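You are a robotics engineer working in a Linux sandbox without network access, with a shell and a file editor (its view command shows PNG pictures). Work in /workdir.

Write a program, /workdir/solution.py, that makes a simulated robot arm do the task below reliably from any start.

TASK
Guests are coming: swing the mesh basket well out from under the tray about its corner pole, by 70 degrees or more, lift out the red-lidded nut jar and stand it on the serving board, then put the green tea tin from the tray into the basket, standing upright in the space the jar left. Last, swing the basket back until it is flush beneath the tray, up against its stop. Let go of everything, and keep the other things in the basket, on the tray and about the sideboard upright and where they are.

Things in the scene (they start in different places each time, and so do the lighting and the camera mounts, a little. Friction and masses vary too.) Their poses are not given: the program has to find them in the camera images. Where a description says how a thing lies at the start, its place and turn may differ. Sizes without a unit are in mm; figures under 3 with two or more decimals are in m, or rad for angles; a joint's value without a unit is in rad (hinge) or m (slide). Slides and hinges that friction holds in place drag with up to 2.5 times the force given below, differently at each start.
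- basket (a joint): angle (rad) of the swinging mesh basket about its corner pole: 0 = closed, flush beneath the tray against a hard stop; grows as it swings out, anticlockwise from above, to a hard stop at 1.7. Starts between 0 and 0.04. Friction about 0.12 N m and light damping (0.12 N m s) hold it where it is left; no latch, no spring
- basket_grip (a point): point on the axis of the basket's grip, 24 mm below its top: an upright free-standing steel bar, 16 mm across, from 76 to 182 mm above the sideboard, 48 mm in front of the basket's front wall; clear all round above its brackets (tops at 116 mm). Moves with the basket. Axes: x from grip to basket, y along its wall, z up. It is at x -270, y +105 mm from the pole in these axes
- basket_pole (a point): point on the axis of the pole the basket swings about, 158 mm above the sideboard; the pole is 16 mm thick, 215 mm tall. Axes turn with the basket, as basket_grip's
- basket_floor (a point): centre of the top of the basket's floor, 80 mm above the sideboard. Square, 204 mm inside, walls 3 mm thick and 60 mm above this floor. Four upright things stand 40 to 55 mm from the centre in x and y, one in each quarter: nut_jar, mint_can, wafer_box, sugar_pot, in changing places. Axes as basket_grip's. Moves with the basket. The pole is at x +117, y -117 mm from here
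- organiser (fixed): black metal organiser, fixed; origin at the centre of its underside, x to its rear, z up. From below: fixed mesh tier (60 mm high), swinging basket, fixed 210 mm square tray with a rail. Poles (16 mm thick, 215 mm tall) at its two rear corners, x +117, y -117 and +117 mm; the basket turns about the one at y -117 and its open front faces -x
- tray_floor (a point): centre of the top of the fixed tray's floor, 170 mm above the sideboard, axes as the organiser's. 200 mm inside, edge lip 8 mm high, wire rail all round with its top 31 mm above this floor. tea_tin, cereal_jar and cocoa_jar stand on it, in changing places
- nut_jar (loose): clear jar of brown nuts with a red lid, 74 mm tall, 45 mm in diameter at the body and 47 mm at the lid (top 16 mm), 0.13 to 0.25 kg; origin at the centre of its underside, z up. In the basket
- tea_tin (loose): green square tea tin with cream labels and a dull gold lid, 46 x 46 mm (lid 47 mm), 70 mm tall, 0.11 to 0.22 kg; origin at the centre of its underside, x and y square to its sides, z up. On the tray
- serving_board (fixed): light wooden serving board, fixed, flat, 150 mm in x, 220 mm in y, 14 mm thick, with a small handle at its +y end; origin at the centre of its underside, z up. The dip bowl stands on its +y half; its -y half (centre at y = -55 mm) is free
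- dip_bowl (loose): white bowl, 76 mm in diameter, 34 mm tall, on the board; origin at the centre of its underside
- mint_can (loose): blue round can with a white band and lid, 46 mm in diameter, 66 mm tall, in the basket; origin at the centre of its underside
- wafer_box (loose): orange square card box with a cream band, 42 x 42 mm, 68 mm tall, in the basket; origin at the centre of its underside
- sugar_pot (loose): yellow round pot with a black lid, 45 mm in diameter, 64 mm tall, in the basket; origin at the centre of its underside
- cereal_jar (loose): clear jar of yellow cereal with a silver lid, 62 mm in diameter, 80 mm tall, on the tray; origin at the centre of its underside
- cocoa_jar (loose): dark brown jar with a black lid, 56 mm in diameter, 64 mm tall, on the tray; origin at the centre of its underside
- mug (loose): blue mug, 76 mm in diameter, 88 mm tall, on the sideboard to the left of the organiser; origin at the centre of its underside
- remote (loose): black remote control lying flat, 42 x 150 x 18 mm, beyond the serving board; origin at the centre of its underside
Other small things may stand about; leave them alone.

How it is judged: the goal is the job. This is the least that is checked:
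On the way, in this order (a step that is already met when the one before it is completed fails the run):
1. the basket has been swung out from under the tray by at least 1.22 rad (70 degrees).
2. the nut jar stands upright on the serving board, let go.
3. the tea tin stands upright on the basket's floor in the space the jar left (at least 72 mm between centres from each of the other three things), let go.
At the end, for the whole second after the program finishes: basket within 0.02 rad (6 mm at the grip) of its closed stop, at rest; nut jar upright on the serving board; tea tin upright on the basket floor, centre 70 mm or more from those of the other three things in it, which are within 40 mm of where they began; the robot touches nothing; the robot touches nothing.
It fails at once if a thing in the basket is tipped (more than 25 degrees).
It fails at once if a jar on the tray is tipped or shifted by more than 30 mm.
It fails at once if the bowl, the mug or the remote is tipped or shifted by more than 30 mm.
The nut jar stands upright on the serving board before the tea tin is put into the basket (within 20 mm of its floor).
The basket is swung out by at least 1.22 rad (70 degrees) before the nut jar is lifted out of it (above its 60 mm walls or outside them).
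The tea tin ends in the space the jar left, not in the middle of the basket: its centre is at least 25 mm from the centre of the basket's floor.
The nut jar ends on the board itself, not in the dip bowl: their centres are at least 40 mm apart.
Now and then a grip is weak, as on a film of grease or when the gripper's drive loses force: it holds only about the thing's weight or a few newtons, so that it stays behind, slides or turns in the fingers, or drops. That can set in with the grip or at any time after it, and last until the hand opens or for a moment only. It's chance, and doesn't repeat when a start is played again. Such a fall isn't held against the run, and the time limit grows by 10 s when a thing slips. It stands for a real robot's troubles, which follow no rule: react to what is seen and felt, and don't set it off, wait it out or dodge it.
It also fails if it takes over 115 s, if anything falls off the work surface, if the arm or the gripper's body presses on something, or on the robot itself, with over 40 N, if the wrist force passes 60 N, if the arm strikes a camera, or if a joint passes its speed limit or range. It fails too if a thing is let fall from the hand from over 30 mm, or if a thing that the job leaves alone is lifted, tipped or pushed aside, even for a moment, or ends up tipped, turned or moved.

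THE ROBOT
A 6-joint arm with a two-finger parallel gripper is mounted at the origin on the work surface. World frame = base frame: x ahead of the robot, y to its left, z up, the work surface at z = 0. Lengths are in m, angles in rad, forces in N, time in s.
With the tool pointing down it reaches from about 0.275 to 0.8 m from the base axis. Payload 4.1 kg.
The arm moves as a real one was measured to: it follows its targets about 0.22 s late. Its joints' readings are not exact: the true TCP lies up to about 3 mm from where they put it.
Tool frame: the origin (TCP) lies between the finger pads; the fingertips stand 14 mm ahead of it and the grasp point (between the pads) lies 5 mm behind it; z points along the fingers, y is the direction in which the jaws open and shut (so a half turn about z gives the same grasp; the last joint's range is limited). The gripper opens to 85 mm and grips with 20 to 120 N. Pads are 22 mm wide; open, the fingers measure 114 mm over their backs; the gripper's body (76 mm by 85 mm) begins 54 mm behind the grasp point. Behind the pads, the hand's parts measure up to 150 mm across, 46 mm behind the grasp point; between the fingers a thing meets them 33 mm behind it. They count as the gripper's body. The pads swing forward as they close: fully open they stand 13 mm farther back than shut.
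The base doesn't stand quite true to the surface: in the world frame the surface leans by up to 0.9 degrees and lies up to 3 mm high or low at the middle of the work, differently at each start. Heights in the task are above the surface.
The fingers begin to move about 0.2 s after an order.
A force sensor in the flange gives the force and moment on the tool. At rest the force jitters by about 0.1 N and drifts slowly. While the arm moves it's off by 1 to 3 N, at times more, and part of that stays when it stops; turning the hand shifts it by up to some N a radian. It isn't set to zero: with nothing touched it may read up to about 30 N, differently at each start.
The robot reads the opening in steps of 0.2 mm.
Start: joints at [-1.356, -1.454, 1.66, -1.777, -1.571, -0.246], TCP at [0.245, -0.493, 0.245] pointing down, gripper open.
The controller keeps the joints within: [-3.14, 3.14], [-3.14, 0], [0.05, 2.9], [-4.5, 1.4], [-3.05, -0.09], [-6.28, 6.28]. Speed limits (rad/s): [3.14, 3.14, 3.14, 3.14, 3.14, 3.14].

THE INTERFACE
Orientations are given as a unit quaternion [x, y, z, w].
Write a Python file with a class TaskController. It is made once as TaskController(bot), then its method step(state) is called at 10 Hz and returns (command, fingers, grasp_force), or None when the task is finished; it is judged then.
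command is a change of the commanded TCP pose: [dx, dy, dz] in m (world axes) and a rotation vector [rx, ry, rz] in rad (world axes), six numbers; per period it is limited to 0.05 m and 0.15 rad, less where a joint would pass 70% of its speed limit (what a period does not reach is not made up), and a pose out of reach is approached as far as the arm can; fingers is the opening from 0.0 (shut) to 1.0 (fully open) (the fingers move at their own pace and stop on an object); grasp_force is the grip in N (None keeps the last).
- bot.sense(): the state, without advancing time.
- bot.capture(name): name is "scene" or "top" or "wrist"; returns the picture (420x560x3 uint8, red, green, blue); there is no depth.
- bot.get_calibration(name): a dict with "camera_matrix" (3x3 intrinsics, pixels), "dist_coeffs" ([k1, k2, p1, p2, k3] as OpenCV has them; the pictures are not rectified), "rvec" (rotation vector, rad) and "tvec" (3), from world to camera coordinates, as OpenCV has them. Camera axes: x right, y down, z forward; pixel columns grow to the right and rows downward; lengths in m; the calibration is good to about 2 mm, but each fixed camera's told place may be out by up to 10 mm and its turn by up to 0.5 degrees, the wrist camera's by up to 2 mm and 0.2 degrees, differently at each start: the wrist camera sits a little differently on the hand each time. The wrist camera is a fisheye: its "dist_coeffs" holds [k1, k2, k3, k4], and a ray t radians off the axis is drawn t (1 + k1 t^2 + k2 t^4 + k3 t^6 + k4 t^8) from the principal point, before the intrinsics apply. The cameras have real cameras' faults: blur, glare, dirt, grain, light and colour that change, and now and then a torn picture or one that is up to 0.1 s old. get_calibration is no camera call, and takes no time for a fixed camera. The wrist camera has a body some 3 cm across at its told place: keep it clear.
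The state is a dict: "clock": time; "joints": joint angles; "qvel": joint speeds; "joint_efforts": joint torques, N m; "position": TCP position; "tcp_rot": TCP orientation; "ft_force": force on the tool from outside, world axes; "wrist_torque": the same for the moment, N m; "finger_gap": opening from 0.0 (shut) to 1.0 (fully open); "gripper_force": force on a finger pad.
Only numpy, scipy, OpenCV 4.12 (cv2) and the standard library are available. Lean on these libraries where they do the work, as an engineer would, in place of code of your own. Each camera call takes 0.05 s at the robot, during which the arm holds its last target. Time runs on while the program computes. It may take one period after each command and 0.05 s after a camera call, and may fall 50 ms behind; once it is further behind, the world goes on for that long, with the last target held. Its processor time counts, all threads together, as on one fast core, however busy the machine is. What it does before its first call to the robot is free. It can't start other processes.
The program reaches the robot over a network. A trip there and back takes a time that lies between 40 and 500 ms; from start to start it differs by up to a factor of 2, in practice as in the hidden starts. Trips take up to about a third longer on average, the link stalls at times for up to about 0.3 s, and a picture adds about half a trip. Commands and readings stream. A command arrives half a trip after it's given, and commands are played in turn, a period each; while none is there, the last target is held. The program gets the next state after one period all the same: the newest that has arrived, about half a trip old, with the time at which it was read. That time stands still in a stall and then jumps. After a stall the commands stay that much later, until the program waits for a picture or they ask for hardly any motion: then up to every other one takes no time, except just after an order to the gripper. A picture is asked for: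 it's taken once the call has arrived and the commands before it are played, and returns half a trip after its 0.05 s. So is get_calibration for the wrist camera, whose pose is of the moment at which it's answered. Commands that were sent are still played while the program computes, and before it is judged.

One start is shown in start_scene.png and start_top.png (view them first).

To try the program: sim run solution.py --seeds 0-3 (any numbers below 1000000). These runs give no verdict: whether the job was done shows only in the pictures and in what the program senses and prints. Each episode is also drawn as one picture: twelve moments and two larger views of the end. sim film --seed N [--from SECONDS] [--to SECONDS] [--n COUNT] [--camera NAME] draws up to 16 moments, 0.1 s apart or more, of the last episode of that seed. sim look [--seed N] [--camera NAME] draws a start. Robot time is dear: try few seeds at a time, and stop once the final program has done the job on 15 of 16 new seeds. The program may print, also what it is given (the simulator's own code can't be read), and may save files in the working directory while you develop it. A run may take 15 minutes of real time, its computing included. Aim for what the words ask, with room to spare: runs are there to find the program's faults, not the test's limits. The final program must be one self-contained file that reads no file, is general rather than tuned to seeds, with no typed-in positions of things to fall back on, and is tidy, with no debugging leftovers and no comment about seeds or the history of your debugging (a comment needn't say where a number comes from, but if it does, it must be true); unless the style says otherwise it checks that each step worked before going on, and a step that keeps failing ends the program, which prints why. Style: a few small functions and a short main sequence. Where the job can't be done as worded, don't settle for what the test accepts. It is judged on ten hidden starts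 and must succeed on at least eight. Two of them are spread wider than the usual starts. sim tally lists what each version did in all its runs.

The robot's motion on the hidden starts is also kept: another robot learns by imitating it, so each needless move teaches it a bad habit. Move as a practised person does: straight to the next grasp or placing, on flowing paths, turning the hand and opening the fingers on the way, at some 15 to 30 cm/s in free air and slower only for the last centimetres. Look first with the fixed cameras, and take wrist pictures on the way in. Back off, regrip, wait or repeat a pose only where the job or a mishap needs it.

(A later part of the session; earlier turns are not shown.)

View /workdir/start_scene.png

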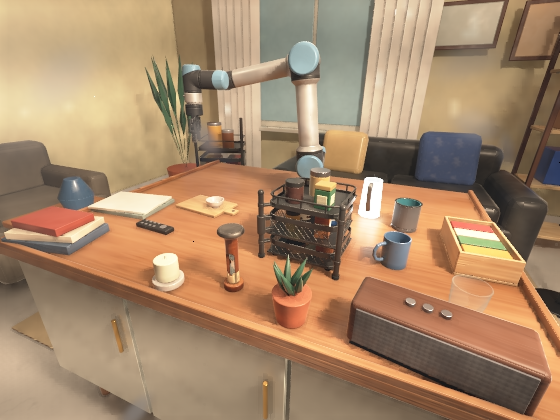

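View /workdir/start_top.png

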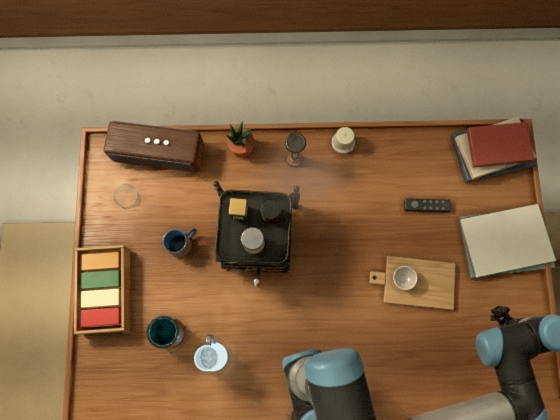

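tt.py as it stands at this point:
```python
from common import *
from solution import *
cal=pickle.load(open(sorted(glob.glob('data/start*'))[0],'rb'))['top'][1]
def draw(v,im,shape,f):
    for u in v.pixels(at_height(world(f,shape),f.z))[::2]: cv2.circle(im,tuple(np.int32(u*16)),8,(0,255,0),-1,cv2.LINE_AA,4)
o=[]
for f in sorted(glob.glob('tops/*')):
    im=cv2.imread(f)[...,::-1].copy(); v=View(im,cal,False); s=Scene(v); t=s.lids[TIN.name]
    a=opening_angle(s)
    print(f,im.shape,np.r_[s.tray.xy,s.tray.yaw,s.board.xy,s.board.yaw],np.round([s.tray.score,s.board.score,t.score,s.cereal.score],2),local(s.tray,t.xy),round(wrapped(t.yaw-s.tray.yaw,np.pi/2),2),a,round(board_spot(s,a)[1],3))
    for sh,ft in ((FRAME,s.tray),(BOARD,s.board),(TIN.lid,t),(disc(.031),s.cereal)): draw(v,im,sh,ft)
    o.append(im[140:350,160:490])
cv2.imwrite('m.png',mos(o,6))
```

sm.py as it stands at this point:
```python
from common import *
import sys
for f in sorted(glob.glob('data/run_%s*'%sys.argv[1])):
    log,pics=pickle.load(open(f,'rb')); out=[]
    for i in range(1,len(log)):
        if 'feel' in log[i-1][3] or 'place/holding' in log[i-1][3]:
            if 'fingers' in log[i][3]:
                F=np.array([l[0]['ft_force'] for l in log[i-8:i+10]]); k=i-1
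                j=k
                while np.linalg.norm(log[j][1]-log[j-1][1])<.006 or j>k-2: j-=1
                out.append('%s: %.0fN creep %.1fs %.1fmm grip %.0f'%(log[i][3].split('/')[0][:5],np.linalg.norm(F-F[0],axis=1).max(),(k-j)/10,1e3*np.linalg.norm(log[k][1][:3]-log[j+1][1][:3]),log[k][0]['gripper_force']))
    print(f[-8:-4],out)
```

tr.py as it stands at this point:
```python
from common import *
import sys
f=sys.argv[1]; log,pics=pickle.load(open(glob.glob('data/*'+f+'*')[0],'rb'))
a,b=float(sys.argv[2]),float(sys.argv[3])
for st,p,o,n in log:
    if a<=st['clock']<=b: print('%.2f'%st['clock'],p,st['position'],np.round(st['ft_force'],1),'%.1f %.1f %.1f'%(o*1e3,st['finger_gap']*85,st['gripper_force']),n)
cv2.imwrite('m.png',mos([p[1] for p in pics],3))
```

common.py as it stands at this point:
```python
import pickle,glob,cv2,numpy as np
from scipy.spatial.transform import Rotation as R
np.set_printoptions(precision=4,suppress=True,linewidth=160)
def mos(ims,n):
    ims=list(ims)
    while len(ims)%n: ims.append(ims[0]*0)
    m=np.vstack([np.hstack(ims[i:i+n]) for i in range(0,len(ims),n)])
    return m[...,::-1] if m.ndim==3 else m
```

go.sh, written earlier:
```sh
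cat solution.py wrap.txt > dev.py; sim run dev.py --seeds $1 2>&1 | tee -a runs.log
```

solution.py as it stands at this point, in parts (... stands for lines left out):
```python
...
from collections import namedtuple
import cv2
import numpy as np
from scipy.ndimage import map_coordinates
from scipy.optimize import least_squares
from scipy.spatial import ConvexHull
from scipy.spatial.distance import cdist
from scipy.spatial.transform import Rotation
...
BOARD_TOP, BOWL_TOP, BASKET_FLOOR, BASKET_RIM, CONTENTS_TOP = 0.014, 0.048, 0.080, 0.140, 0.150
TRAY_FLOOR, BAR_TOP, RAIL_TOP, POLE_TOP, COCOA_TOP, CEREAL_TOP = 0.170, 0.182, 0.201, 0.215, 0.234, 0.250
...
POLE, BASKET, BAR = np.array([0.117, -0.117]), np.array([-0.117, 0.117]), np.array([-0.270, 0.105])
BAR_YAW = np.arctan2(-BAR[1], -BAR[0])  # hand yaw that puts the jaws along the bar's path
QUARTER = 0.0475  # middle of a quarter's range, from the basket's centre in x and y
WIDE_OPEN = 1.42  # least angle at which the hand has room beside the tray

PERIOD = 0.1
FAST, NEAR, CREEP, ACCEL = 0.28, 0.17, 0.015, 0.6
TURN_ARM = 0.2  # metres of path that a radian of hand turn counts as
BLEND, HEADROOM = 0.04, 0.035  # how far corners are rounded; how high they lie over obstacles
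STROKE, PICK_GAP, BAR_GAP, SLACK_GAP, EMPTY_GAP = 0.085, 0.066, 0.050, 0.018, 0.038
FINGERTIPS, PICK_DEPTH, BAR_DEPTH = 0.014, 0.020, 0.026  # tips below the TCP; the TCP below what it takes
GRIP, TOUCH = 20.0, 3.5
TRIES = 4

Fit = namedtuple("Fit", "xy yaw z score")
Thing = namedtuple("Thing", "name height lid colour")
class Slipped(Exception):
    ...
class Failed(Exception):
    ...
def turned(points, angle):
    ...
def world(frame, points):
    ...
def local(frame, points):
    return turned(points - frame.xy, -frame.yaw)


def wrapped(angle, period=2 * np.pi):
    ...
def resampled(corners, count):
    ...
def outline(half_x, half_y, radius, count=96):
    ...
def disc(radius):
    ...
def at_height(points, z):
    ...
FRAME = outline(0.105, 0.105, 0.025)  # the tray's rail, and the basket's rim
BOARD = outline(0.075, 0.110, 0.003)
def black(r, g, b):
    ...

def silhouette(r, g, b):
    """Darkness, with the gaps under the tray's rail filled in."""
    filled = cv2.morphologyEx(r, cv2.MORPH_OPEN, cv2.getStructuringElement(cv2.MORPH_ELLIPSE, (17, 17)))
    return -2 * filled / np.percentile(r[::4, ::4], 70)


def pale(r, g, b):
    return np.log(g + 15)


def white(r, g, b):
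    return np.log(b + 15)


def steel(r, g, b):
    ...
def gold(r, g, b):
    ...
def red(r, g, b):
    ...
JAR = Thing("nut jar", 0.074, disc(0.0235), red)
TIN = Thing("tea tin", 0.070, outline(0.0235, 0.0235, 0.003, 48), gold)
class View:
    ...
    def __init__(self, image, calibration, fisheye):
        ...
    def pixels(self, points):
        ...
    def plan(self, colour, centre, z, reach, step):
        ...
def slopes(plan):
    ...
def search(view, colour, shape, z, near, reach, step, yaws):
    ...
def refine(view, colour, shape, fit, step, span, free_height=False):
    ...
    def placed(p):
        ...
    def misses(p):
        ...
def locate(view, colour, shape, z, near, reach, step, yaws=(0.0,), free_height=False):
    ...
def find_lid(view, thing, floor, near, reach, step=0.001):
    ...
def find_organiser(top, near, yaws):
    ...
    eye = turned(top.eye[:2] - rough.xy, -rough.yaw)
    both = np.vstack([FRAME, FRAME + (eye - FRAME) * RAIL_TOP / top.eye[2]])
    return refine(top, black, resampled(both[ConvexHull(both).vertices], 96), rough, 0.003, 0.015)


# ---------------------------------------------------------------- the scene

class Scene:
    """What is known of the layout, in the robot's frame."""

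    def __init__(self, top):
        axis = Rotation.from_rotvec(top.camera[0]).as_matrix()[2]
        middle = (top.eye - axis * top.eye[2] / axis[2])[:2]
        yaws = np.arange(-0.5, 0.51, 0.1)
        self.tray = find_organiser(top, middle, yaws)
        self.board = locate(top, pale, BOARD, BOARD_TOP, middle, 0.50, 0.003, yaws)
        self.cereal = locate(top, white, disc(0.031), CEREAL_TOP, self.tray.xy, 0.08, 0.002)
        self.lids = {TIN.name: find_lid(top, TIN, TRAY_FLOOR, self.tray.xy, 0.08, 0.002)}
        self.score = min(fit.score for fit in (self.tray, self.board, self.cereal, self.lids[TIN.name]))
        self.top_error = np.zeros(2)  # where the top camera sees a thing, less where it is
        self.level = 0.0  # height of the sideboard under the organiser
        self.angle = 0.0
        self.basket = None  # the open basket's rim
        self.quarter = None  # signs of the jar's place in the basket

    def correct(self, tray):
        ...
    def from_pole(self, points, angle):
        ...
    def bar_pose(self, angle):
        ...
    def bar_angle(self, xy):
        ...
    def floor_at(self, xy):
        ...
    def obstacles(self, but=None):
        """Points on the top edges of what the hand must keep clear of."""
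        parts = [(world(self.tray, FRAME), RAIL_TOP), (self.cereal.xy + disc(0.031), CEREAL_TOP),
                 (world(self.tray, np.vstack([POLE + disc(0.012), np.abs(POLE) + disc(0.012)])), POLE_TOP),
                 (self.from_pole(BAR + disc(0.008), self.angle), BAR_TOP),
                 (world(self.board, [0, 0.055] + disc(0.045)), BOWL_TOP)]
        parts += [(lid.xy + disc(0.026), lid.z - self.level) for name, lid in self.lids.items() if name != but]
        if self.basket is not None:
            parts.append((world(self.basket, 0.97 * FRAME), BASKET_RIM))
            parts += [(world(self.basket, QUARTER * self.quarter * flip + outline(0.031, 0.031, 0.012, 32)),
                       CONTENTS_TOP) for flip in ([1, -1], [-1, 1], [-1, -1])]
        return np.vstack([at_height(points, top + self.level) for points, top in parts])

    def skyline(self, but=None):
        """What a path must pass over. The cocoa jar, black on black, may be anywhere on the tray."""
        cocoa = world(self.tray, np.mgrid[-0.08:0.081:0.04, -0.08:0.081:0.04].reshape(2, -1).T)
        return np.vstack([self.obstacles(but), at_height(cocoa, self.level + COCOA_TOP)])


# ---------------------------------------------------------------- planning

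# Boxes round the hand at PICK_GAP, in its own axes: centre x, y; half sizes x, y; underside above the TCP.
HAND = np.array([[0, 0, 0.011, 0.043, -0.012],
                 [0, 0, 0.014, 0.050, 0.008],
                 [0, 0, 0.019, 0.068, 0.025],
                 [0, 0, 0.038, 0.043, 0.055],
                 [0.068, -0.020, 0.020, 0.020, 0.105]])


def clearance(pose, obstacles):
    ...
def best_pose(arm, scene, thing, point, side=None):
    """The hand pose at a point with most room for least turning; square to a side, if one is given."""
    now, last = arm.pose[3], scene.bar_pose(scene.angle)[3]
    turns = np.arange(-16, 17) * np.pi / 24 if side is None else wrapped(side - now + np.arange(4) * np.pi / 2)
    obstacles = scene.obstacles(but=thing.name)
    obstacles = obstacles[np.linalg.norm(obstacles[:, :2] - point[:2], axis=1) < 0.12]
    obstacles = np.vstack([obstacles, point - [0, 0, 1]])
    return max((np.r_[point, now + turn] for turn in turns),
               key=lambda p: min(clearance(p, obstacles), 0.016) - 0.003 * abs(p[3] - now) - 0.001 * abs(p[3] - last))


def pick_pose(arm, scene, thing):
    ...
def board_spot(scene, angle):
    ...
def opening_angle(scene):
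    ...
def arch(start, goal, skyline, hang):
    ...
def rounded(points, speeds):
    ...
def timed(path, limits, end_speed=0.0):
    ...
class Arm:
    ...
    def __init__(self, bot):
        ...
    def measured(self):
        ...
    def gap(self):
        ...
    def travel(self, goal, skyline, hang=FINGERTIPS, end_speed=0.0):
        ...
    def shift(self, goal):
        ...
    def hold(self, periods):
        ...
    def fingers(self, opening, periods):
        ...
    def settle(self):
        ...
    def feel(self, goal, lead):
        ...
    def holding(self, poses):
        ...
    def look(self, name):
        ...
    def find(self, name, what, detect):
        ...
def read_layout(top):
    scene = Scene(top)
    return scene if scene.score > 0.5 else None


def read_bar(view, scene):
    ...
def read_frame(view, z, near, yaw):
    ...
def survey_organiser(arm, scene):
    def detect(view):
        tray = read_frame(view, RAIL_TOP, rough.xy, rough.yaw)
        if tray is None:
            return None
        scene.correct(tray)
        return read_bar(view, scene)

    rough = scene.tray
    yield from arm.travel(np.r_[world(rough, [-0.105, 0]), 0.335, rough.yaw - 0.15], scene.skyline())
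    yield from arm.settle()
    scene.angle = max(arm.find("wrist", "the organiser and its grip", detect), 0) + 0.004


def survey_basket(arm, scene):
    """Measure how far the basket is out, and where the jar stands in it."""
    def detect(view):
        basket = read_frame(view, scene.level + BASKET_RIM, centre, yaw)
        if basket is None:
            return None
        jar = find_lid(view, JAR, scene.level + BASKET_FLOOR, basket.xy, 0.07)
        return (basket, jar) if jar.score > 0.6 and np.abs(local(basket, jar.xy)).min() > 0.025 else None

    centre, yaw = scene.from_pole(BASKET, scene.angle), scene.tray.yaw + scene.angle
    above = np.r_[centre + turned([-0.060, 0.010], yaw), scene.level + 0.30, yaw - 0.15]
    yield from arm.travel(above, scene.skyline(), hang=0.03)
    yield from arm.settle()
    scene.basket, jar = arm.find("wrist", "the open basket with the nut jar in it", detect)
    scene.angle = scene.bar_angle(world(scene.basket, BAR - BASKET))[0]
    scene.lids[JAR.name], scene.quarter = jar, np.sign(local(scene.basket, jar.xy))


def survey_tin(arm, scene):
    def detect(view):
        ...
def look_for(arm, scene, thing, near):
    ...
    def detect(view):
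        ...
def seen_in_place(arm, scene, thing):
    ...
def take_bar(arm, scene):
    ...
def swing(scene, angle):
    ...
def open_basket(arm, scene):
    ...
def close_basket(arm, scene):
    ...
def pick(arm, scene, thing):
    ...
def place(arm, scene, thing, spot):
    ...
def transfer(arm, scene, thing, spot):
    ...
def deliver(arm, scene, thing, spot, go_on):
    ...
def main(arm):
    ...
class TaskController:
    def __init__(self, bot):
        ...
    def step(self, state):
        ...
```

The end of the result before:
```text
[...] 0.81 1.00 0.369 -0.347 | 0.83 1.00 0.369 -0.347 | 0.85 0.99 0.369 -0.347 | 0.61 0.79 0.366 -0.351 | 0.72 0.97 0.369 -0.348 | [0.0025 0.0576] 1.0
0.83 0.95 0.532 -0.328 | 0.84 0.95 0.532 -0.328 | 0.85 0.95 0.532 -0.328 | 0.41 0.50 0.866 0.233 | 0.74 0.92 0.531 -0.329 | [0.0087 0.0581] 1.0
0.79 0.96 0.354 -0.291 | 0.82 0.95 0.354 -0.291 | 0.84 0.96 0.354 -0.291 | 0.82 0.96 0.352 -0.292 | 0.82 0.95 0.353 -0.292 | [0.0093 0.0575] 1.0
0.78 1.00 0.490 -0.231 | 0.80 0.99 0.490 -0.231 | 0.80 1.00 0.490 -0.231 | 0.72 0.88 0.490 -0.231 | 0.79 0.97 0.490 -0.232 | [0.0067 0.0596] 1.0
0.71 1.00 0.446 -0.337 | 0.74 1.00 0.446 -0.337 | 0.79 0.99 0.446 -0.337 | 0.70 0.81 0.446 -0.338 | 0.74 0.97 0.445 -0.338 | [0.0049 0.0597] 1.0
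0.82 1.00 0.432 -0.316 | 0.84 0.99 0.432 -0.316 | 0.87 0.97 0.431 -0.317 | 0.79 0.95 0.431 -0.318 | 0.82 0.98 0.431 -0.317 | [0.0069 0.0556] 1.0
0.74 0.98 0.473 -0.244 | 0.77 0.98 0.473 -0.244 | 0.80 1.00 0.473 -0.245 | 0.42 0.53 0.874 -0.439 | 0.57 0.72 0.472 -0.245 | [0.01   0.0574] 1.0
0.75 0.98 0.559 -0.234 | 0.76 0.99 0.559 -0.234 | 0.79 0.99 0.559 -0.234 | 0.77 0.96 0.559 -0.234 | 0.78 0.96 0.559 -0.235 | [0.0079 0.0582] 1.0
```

```bash
cd /workdir; python3 - <<'E'
s=open('solution.py').read()
def rep(a,b):
    global s
    assert a in s,a; s=s.replace(a,b)
rep('''def pale(r, g, b):
    return np.log(g + 15)
''','''def yellowish(r, g, b):
    return 4 * (g - b) / (np.maximum(r - b, 0) + 15)


def less_red(r, g, b):
    return 6 * np.log((g + 15) / (r + 15))
''')
rep("        self.board = locate(top, pale, BOARD, BOARD_TOP, middle, 0.50, 0.003, yaws)\n","""        self.board = max((locate(top, hue, BOARD, BOARD_TOP, middle, 0.50, 0.003, yaws)
                          for hue in (yellowish, less_red)), key=lambda fit: fit.score)
""")
rep('''        self.top_error = np.zeros(2)''','''        self.cocoa = vacant_place(local(self.tray, [self.cereal.xy, self.lids[TIN.name].xy]))
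        self.top_error = np.zeros(2)''')
rep('''class Scene:''','''def vacant_place(taken):
    """The cocoa jar is black on black, so it is taken to be where the tray's other things leave most room."""
    grid = np.mgrid[-1:1:9j, -1:1:9j].reshape(2, -1).T * 0.045
    return grid[cdist(grid, taken).min(axis=1).argmax()]


class Scene:''')
i=s.index('\n    def skyline'); j=s.index('\n\n# ----',i); s=s[:i]+s[j:]
rep('''                 (self.from_pole(BAR + disc(0.008), self.angle), BAR_TOP),
''','''                 (world(self.tray, self.cocoa + disc(0.036)), COCOA_TOP),
                 (self.from_pole(BAR + disc(0.008), self.angle), BAR_TOP),
''')
rep("disc(0.045)), BOWL","disc(0.048)), BOWL")
s=s.replace("scene.skyline(","scene.obstacles(").replace("skyline","obstacles")
rep("0.085, 0.066,","0.085, 0.064,")
rep("0.011, 0.043,","0.011, 0.042,");rep("0.014, 0.050,","0.014, 0.049,");rep("0.019, 0.068,","0.019, 0.067,")
rep("turned(points - frame.xy","turned(np.asarray(points) - frame.xy")
rep("scene.score > 0.5","scene.score > 0.55 and scene.board.score > 0.7")
open('solution.py','w').write(s)
E
python3 tt.py | awk '{print}' | cut -c1-150 | sed -n '7p;23p;27p;30p;31p'; bash go.sh 126-133 | grep -v -e read_ -e opening_ | cut -c1-150; python3 sm.py $(ls -t data | head -1 | cut -c5-8)
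```

```text
tops/106.png (420, 560, 3) [ 0.6227  0.136  -0.0423  0.587  -0.3071 -0.1592] [0.89 0.96 1.   1.  ] [0.051  0.0455] 0.15 1.63 0.045
tops/122.png (420, 560, 3) [ 0.6291  0.1076 -0.0723  0.5146 -0.2941  0.1373] [0.88 0.96 1.   0.92] [0.036  0.0387] 0.25 1.63 0.045
tops/126.png (420, 560, 3) [ 0.5953  0.1969  0.1386  0.4265 -0.2324  0.1361] [0.92 0.98 0.77 0.96] [-0.0435 -0.0054] -0.64 1.63 0.045
tops/129.png (420, 560, 3) [ 0.5617  0.1322  0.079   0.5592 -0.2857 -0.2534] [0.88 0.97 0.75 0.94] [0.0384 0.0435] -0.33 1.63 0.045
tops/130.png (420, 560, 3) [ 0.5526  0.1886 -0.0608  0.4528 -0.3237 -0.2175] [0.88 0.97 0.81 0.96] [ 0.0436 -0.0401] -0.55 1.63 0.045
seed 126: ran (37.83 s, 0.82 s of it while the program computed)
  peaks (forces smoothed over 0.04 s; joint_speed as a share of its limit): {'wrist_N': 28.67, 'joint_speed': 0.45}
  printed:
    /workdir/data/run_219510_ed4c.pkl
    best_pose ('nut jar', array([ 0.6643, -0.0634,  0.1261,  0.9584]), 0.0076, array([ 0.6643, -0.0634,  0.0142,  0.1461,  0.9375]))
    best_pose ('nut jar', array([ 0.4089, -0.2845,  0.0601,  0.9584]), 0.0297, array([ 0.6643, -0.0634,  0.0142,  0.1461,  0.9375]))
    best_pose ('tea tin', array([ 0.5319,  0.2026,  0.22  , -0.4997]), 0.0087, array([0.5319, 0.2026, 1.0711, 0.24  , 0.8125]))
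    seen_in_place True
    best_pose ('tea tin', array([ 0.5306,  0.2043,  0.2121, -0.5231]), 0.0088, array([0.5306, 0.2043, 1.0477, 0.2321, 0.9926]))
    best_pose ('tea tin', array([ 0.6614, -0.0604,  0.1221, -0.654 ]), 0.0091, array([0.5306, 0.2043, 1.0477, 0.2321, 0.9926]))
    seen_in_place True
seed 127: ran (39.33 s, 0.8 s of it while the program computed)
  peaks (forces smoothed over 0.04 s; joint_speed as a share of its limit): {'wrist_N': 26.08, 'joint_speed': 0.45}
  printed:
    /workdir/data/run_219509_abfd.pkl
    best_pose ('nut jar', array([ 0.6476, -0.0397,  0.1288,  0.936 ]), 0.0107, array([ 0.6476, -0.0397, -0.0056,  0.1488,  0.9167]))
    best_pose ('nut jar', array([ 0.4768, -0.312 ,  0.0628,  0.936 ]), 0.035, array([ 0.6476, -0.0397, -0.0056,  0.1488,  0.9167]))
    best_pose ('tea tin', array([ 0.5225,  0.2282,  0.22  , -0.4167]), 0.0118, array([0.5225, 0.2282, 1.1541, 0.24  , 1.    ]))
    seen_in_place True
    best_pose ('tea tin', array([ 0.5211,  0.2278,  0.2148, -0.4309]), 0.011, array([0.5211, 0.2278, 1.1399, 0.2348, 0.9792]))
    best_pose ('tea tin', array([ 0.6485, -0.0421,  0.1248, -0.6927]), 0.0085, array([0.5211, 0.2278, 1.1399, 0.2348, 0.9792]))
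    seen_in_place True
seed 128: ran (39.98 s, 0.78 s of it while the program computed)
  peaks (forces smoothed over 0.04 s; joint_speed as a share of its limit): {'wrist_N': 33.92, 'joint_speed': 0.46}
  printed:
    /workdir/data/run_219510_9166.pkl
    best_pose ('nut jar', array([0.4792, 0.0779, 0.1298, 0.7856]), 0.0112, array([0.4792, 0.0779, 0.0051, 0.1498, 0.9792]))
    best_pose ('nut jar', array([ 0.5427, -0.3799,  0.0638,  0.7856]), 0.0269, array([0.4792, 0.0779, 0.0051, 0.1498, 0.9792]))
    best_pose ('tea tin', array([0.5713, 0.3094, 0.22  , 1.5962]), 0.0153, array([0.5713, 0.3094, 0.0254, 0.24  , 0.9583]))
    seen_in_place True
    best_pose ('tea tin', array([0.571 , 0.3148, 0.2158, 1.5848]), 0.0114, array([0.571 , 0.3148, 0.014 , 0.2358, 0.8125]))
    best_pose ('tea tin', array([0.4742, 0.0788, 0.1258, 0.7994]), 0.0098, array([0.571 , 0.3148, 0.014 , 0.2358, 0.8125]))
    seen_in_place True
seed 129: ran (42.78 s, 1.49 s of it while the program computed)
  peaks (forces smoothed over 0.04 s; joint_speed as a share of its limit): {'wrist_N': 29.35, 'joint_speed': 0.42}
  printed:
    /workdir/data/run_219509_aa63.pkl
    best_pose ('nut jar', array([ 0.6453, -0.1093,  0.1305,  0.9273]), 0.0117, array([ 0.6453, -0.1093,  0.0004,  0.1505,  0.875 ]))
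    best_pose ('nut jar', array([ 0.5699, -0.3134,  0.0645,  0.7964]), 0.0186, array([ 0.6453, -0.1093,  0.0004,  0.1505,  0.875 ]))
    The nut jar slipped from the hand.
    best_pose ('nut jar', array([ 0.6457, -0.1081,  0.1305,  0.8745]), 0.0113, array([ 0.6457, -0.1081, -0.0097,  0.1505,  0.9375]))
    best_pose ('nut jar', array([ 0.5699, -0.3134,  0.0645,  0.7436]), 0.0226, array([ 0.6457, -0.1081, -0.0097,  0.1505,  0.9375]))
    best_pose ('tea tin', array([0.595 , 0.2126, 0.22  , 1.3684]), 0.026, array([0.595 , 0.2126, 1.3684, 0.24  , 0.6659]))
    seen_in_place True
    best_pose ('tea tin', array([0.6004, 0.2143, 0.2165, 1.3546]), 0.0196, array([0.6004, 0.2143, 1.3546, 0.2365, 0.9583]))
    best_pose ('tea tin', array([ 0.6493, -0.1106,  0.1265,  0.9619]), 0.0082, array([0.6004, 0.2143, 1.3546, 0.2365, 0.9583]))
    seen_in_place True
seed 130: ran (37.65 s, 0.79 s of it while the program computed)
  peaks (forces smoothed over 0.04 s; joint_speed as a share of its limit): {'wrist_N': 30.12, 'joint_speed': 0.46}
  printed:
    /workdir/data/run_219561_4eb4.pkl
    best_pose ('nut jar', array([ 0.6082, -0.0934,  0.1337,  0.7908]), 0.0105, array([ 0.6082, -0.0934,  0.0019,  0.1537,  0.9375]))
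    best_pose ('nut jar', array([ 0.4621, -0.3906,  0.0677,  0.7908]), 0.0355, array([ 0.6082, -0.0934,  0.0019,  0.1537,  0.9375]))
    best_pose ('tea tin', array([ 0.6   ,  0.1471,  0.22  , -0.5925]), 0.0072, array([0.6   , 0.1471, 0.9783, 0.24  , 0.7917]))
    seen_in_place True
    best_pose ('tea tin', array([ 0.5987,  0.1465,  0.2197, -0.5838]), 0.0067, array([0.5987, 0.1465, 0.987 , 0.2397, 1.    ]))
    best_pose ('tea tin', array([ 0.6087, -0.094 ,  0.1297, -0.7147]), 0.0073, array([0.5987, 0.1465, 0.987 , 0.2397, 1.    ]))
    seen_in_place True
seed 131: ran (37.48 s, 0.71 s of it while the program computed)
  peaks (forces smoothed over 0.04 s; joint_speed as a share of its limit): {'wrist_N': 28.55, 'joint_speed': 0.44}
  printed:
    /workdir/data/run_219565_5273.pkl
    best_pose ('nut jar', array([ 0.5767, -0.0138,  0.1277,  0.7152]), 0.0089, array([ 0.5767, -0.0138, -0.0039,  0.1477,  0.9583]))
    best_pose ('nut jar', array([ 0.5289, -0.3731,  0.0617,  0.7152]), 0.0241, array([ 0.5767, -0.0138, -0.0039,  0.1477,  0.9583]))
    best_pose ('tea tin', array([0.5119, 0.1876, 0.22  , 0.5636]), 0.0081, array([0.5119, 0.1876, 0.5636, 0.24  , 1.    ]))
    seen_in_place True
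    best_pose ('tea tin', array([0.508 , 0.1886, 0.2137, 0.5478]), 0.011, array([0.508 , 0.1886, 0.5478, 0.2337, 1.    ]))
    best_pose ('tea tin', array([ 0.5769, -0.0155,  0.1237,  0.6787]), 0.0088, array([0.508 , 0.1886, 0.5478, 0.2337, 1.    ]))
    seen_in_place True
seed 132: ran (36.41 s, 0.92 s of it while the program computed)
  peaks (forces smoothed over 0.04 s; joint_speed as a share of its limit): {'wrist_N': 28.94, 'joint_speed': 0.42}
  printed:
    /workdir/data/run_219571_3c17.pkl
    best_pose ('nut jar', array([0.5394, 0.0479, 0.132 , 1.0592]), 0.0066, array([ 0.5394,  0.0479, -0.0077,  0.152 ,  0.9583]))
    best_pose ('nut jar', array([ 0.4121, -0.3151,  0.066 ,  1.0592]), 0.034, array([ 0.5394,  0.0479, -0.0077,  0.152 ,  0.9583]))
    best_pose ('tea tin', array([0.6028, 0.2892, 0.22  , 1.6904]), 0.0133, array([0.6028, 0.2892, 0.1196, 0.24  , 0.9583]))
    seen_in_place True
    best_pose ('tea tin', array([0.6022, 0.2901, 0.218 , 1.6785]), 0.0119, array([0.6022, 0.2901, 0.1077, 0.238 , 0.9583]))
    best_pose ('tea tin', array([0.5415, 0.0431, 0.128 , 0.8931]), 0.009, array([0.6022, 0.2901, 0.1077, 0.238 , 0.9583]))
    seen_in_place True
seed 133: ran (36.42 s, 0.72 s of it while the program computed)
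  peaks (forces smoothed over 0.04 s; joint_speed as a share of its limit): {'wrist_N': 43.06, 'joint_speed': 0.42}
  printed:
    /workdir/data/run_219583_e278.pkl
    best_pose ('nut jar', array([0.5569, 0.0062, 0.1297, 0.9726]), 0.0081, array([ 0.5569,  0.0062, -0.0129,  0.1497,  1.    ]))
    best_pose ('nut jar', array([ 0.5445, -0.2994,  0.0637,  0.9726]), 0.0339, array([ 0.5569,  0.0062, -0.0129,  0.1497,  1.    ]))
    best_pose ('tea tin', array([0.6404, 0.2423, 0.22  , 1.3383]), 0.0189, array([0.6404, 0.2423, 1.3383, 0.24  , 0.8958]))
    seen_in_place True
    best_pose ('tea tin', array([0.6394, 0.245 , 0.2157, 1.3382]), 0.0177, array([0.6394, 0.245 , 1.3382, 0.2357, 0.8333]))
    best_pose ('tea tin', array([0.5562, 0.0046, 0.1257, 0.8146]), 0.0092, array([0.6394, 0.245 , 1.3382, 0.2357, 0.8333]))
    seen_in_place True
seed 126 drawn, picture: /workdir/pics/film_32_126.png
seed 127 drawn, picture: /workdir/pics/film_32_127.png
seed 128 drawn, picture: /workdir/pics/film_32_128.png
seed 129 drawn, picture: /workdir/pics/film_32_129.png
seed 130 drawn, picture: /workdir/pics/film_32_130.png
seed 131 drawn, picture: /workdir/pics/film_32_131.png
seed 132 drawn, picture: /workdir/pics/film_32_132.png
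seed 133 drawn, picture: /workdir/pics/film_32_133.png
8 run
aa63 ['deliv: 32N creep 1.8s 7.0mm grip 21', 'deliv: 22N creep 1.7s 6.2mm grip 24', 'close: 20N creep 1.4s 1.7mm grip 3']
abfd ['deliv: 29N creep 1.8s 6.3mm grip 21', 'deliv: 24N creep 1.5s 4.1mm grip 25', 'close: 19N creep 1.2s 0.8mm grip 3']
9166 ['deliv: 28N creep 1.8s 6.5mm grip 21', 'deliv: 34N creep 1.5s 4.5mm grip 25', 'close: 23N creep 1.9s 3.6mm grip 2']
ed4c ['deliv: 33N creep 0.8s 1.3mm grip 24', 'deliv: 27N creep 1.4s 2.3mm grip 24', 'close: 20N creep 1.5s 2.1mm grip 3']
4eb4 ['deliv: 33N creep 1.6s 6.8mm grip 23', 'deliv: 21N creep 1.5s 6.2mm grip 25', 'close: 20N creep 1.8s 4.1mm grip 2']
5273 ['deliv: 29N creep 1.3s 3.9mm grip 21', 'deliv: 32N creep 1.5s 4.7mm grip 25', 'close: 24N creep 1.5s 2.6mm grip 3']
3c17 ['deliv: 25N creep 0.7s 1.0mm grip 24', 'deliv: 27N creep 1.3s 4.0mm grip 24', 'close: 20N creep 1.4s 2.6mm grip 3']
e278 ['deliv: 29N creep 1.3s 3.5mm grip 21', 'deliv: 44N creep 0.7s 3.0mm grip 28', 'close: 22N creep 1.6s 2.7mm grip 4']
```

```bash
cd /workdir; python3 tr.py e278 0 99 | grep -B28 -A6 'place/fingers' | tail -38| cut -c1-140;  python3 tr.py aa63 0 99 | grep -B12 -m1 look_for| cut -c1-140; grep read_bar runs.log | tail -16 | xargs
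python3 - <<'E'
from common import *
o=[]
for f in sorted(glob.glob('data/run_2195*')):
    log,pics=pickle.load(open(f,'rb')); tops=[p[1] for p in pics if p[0]=='top']
    o+=[cv2.resize(t[140:320,170:470],None,fx=1.6,fy=1.6,interpolation=cv2.INTER_CUBIC) for t in (tops[0],tops[-1])]
cv2.imwrite('m.png',mos(o,4))
E
```

View /workdir/m.png

View /workdir/pics/film_32_129.png

```text
--
23.52 [0.6394 0.245  0.2413 1.3382] [0.6394 0.2451 0.2161] [-3.5 -5.4  4.7] 0.0 46.6 24.0 deliver/transfer/place/holding
23.62 [0.6393 0.2447 0.2612 1.3375] [0.6394 0.2451 0.2161] [-2.8 -5.3  2.5] 0.0 46.6 23.9 deliver/transfer/place/holding
23.73 [0.6383 0.2419 0.2864 1.3313] [0.6393 0.245  0.2171] [-2.3 -4.7 -0.3] 0.0 46.6 22.6 deliver/transfer/place/holding
23.82 [0.6357 0.2342 0.3121 1.3147] [0.6393 0.245  0.2218] [-2.1 -4.9 -0.5] 0.0 46.6 17.1 deliver/transfer/place/holding
23.93 [0.6291 0.2151 0.3272 1.273 ] [0.6394 0.245  0.231 ] [-1.5 -5.8 -1.1] 0.0 46.3 24.6 deliver/transfer/place/holding
24.02 [0.6209 0.1915 0.3307 1.2218] [0.6395 0.2447 0.2456] [-2.  -5.7 -2. ] 0.0 46.3 24.6 deliver/transfer/place/holding
24.12 [0.6127 0.1677 0.3307 1.1699] [0.6393 0.2435 0.2635] [-1.9 -3.7 -0.4] 0.0 46.3 24.6 deliver/transfer/place/holding
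24.22 [0.6044 0.1439 0.3307 1.118 ] [0.6381 0.2392 0.286 ] [-1.6 -4.8 -0.4] 0.0 46.3 24.6 deliver/transfer/place/holding
24.32 [0.5962 0.1202 0.3291 1.0663] [0.6346 0.2286 0.3061] [-0.9 -4.1  0.7] 0.0 46.3 24.6 deliver/transfer/place/holding
24.40 [0.5882 0.0971 0.3226 1.016 ] [0.6298 0.2147 0.3176] [-2.1 -3.9  1. ] 0.0 46.3 24.6 deliver/transfer/place/holding
24.52 [0.5808 0.0756 0.311  0.9692] [0.6216 0.1906 0.326 ] [-1.  -5.9  1.1] 0.0 46.3 24.6 deliver/transfer/place/holding
24.62 [0.574  0.0559 0.2957 0.9264] [0.6131 0.166  0.329 ] [-1.5 -4.9 -1.8] 0.0 46.3 24.6 deliver/transfer/place/holding
24.73 [0.5679 0.0383 0.2774 0.888 ] [0.6051 0.1427 0.3292] [-2.8 -3.6  0.2] 0.0 46.3 24.6 deliver/transfer/place/holding
24.82 [0.5627 0.0235 0.2561 0.8557] [0.5978 0.1214 0.3266] [-1.6 -3.1 -0.3] 0.0 46.3 24.6 deliver/transfer/place/holding
24.92 [0.5591 0.0129 0.233  0.8326] [0.5901 0.0989 0.3198] [-1.3 -5.3  0.1] 0.0 46.3 24.6 deliver/transfer/place/holding
25.02 [0.5572 0.0074 0.2117 0.8207] [0.5822 0.076  0.3077] [-0.6 -5.5 -0.3] 0.0 46.3 24.6 deliver/transfer/place/holding
25.12 [0.5564 0.005  0.1934 0.8155] [0.5761 0.0582 0.2941] [-2.3 -4.3  0.8] 0.0 46.3 24.6 deliver/transfer/place/holding
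25.23 [0.5562 0.0046 0.1769 0.8146] [0.5698 0.0397 0.2745] [-1.9 -4.7 -0.5] 0.0 46.3 24.6 deliver/transfer/place/holding
25.32 [0.5562 0.0046 0.1603 0.8146] [0.565  0.0259 0.2539] [-3.1 -4.3 -1. ] 0.0 46.3 24.6 deliver/transfer/place/holding
25.42 [0.5562 0.0046 0.145  0.8146] [0.5616 0.0167 0.2344] [-2.1 -5.4 -1.1] 0.0 46.3 24.6 deliver/transfer/place/holding
25.52 [0.5562 0.0046 0.1351 0.8146] [0.5591 0.0101 0.2126] [-4.1 -5.5 -1. ] 0.0 46.3 24.6 deliver/transfer/place/holding
25.61 [0.5562 0.0046 0.1307 0.8146] [0.5579 0.0073 0.1971] [-2.9 -5.4  0.5] 0.0 46.3 24.6 deliver/transfer/place/holding
25.71 [0.5562 0.0046 0.1307 0.8146] [0.5572 0.0057 0.1797] [-1.7 -4.5 -0.4] 0.0 46.3 24.6 deliver/transfer/place/holding
25.82 [0.5562 0.0046 0.1307 0.8146] [0.5567 0.0049 0.161 ] [-1.3 -4.3 -1.4] 0.0 46.3 24.6 deliver/transfer/place/holding
25.92 [0.5562 0.0046 0.1307 0.8146] [0.5565 0.0047 0.149 ] [-2.6 -4.5 -1.2] 0.0 46.3 24.6 deliver/transfer/place/holding
26.02 [0.5562 0.0046 0.1307 0.8146] [0.5562 0.0047 0.139 ] [-2.7 -4.9 -1.3] 0.0 46.3 24.6 deliver/transfer/place/holding
26.12 [0.5562 0.0046 0.1294 0.8146] [0.5562 0.0046 0.1342] [-2.8 -4.2  0. ] 0.0 46.3 24.8 deliver/transfer/place/holding
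26.22 [0.5562 0.0046 0.1336 0.8146] [0.5567 0.0043 0.1336] [-12.7  -6.3  28.3] 0.0 46.3 27.7 deliver/transfer/place/holding
26.31 [0.5562 0.0046 0.1336 0.8146] [0.557  0.0041 0.1335] [-14.5  -6.7  35.6] 64.0 46.3 28.7 deliver/transfer/place/fingers/hold
26.40 [0.5562 0.0046 0.1336 0.8146] [0.5571 0.004  0.1334] [-15.   -7.2  37.7] 64.0 46.3 28.9 deliver/transfer/place/fingers/hold
26.52 [0.5562 0.0046 0.1336 0.8146] [0.5573 0.0038 0.1333] [-16.5  -7.4  41.2] 64.0 46.3 29.5 deliver/transfer/place/fingers/hold
26.62 [0.5562 0.0046 0.1367 0.8146] [0.5571 0.0039 0.1336] [-6.6 -7.7 19. ] 64.0 46.3 26.9 deliver/take_bar/travel
26.72 [0.5562 0.0046 0.1454 0.8146] [0.5569 0.0041 0.1337] [-1.2 -5.7  8.9] 64.0 46.3 25.8 deliver/take_bar/travel
26.81 [0.5562 0.0046 0.1601 0.8146] [0.5563 0.0046 0.1333] [-2.6 -4.1  1.4] 64.0 57.1 0.0 deliver/take_bar/travel
26.93 [0.5564 0.0041 0.1807 0.8158] [0.5562 0.0046 0.1336] [-2.5 -4.1  1.3] 64.0 64.0 0.0 deliver/take_bar/travel
27.02 [ 0.5592 -0.0041  0.2047  0.8339] [0.5561 0.0046 0.135 ] [-2.3 -4.4  1. ] 64.0 64.0 0.0 deliver/take_bar/travel
27.11 [ 0.5663 -0.0248  0.2181  0.8797] [0.5561 0.0046 0.1385] [-3.2 -4.5  0. ] 64.0 64.0 0.0 deliver/take_bar/travel
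13.48 [ 0.6453 -0.1093  0.1305  0.9273] [ 0.6447 -0.1099  0.1601] [ 1.5  6.6 -3.4] 0.0 64.0 0.0 deliver/transfer/pick/fingers/hold
13.58 [ 0.6453 -0.1093  0.1305  0.9273] [ 0.6451 -0.1096  0.1471] [ 0.5  8.6 -3.4] 0.0 64.0 0.0 deliver/transfer/pick/fingers/hold
13.68 [ 0.6453 -0.1093  0.1305  0.9273] [ 0.6452 -0.1094  0.1383] [ 1.2  7.1 -2.7] 0.0 64.0 0.0 deliver/transfer/pick/fingers/hold
13.78 [ 0.6453 -0.1093  0.1335  0.9273] [ 0.6453 -0.1094  0.1341] [ 1.1  8.  -3.5] 0.0 64.0 0.0 deliver/transfer/place/holding
13.88 [ 0.6453 -0.1093  0.1424  0.9273] [ 0.6453 -0.1093  0.1319] [ 1.1  7.5 -3.6] 0.0 53.5 0.0 deliver/transfer/place/holding
13.98 [ 0.6451 -0.1098  0.1572  0.9269] [ 0.6454 -0.1093  0.1314] [0.1 8.  2.7] 0.0 46.1 20.1 deliver/transfer/place/holding
14.08 [ 0.6442 -0.1123  0.1778  0.9253] [ 0.6455 -0.1094  0.1314] [0.1 8.1 2.5] 0.0 46.1 20.1 deliver/transfer/place/holding
14.18 [ 0.6424 -0.117   0.2038  0.9223] [ 0.6452 -0.1092  0.1317] [ 1.   7.5 -4.5] 0.0 46.3 11.3 deliver/transfer/place/holding
14.28 [ 0.6391 -0.126   0.2298  0.9166] [ 0.6452 -0.1093  0.1354] [ 1.5  8.2 -4.6] 0.0 46.6 6.5 deliver/transfer/place/holding
14.38 [ 0.633  -0.1427  0.2509  0.9059] [ 0.6451 -0.1095  0.1438] [ 0.8  7.5 -4.4] 0.0 46.6 5.7 deliver/transfer/place/holding
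14.46 [ 0.6244 -0.1659  0.2628  0.8909] [ 0.645  -0.1101  0.1536] [ 0.9  8.5 -4.6] 0.0 46.6 4.5 deliver/transfer/place/holding
14.58 [ 0.6149 -0.1915  0.2671  0.8745] [ 0.6443 -0.1132  0.1766] [ 0.5  7.4 -3.4] 0.0 38.7 0.0 deliver/transfer/place/holding
14.68 [ 0.615  -0.1898  0.2696  0.8745] [ 0.6428 -0.1185  0.1995] [ 0.7  8.8 -2.4] 85.0 22.7 0.0 deliver/transfer/look_for/travel
read_bar -0.0011692925460455783 read_bar -0.0064151173243863786 read_bar 0.01141392747982029 read_bar 0.0020066267119579705 read_bar -0.0035296698871108883 read_bar -0.003775212319307181 read_bar 0.02684941261720712 read_bar -0.002726373642435329 read_bar 0.024993205071475427 read_bar -0.002197527280845945 read_bar -0.00435094249049603 read_bar -0.007369175669975701 read_bar 0.029019695569834886 read_bar -0.001616188122690881 read_bar 0.015299216500033588 read_bar -0.004222017219575222
Traceback (most recent call last):
  File "/workdir/tr.py", line 6, in <module>
    if a<=st['clock']<=b: print('%.2f'%st['clock'],p,st['position'],np.round(st['ft_force'],1),'%.1f %.1f %.1f'%(o*1e3,st['finger_gap']*85,st['gripper_force']),n)
                          ~~~~~^^^^^^^^^^^^^^^^^^^^^^^^^^^^^^^^^^^^^^^^^^^^^^^^^^^^^^^^^^^^^^^^^^^^^^^^^^^^^^^^^^^^^^^^^^^^^^^^^^^^^^^^^^^^^^^^^^^^^^^^^^^^^^^^^^^
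BrokenPipeError: [Errno 32] Broken pipe
```

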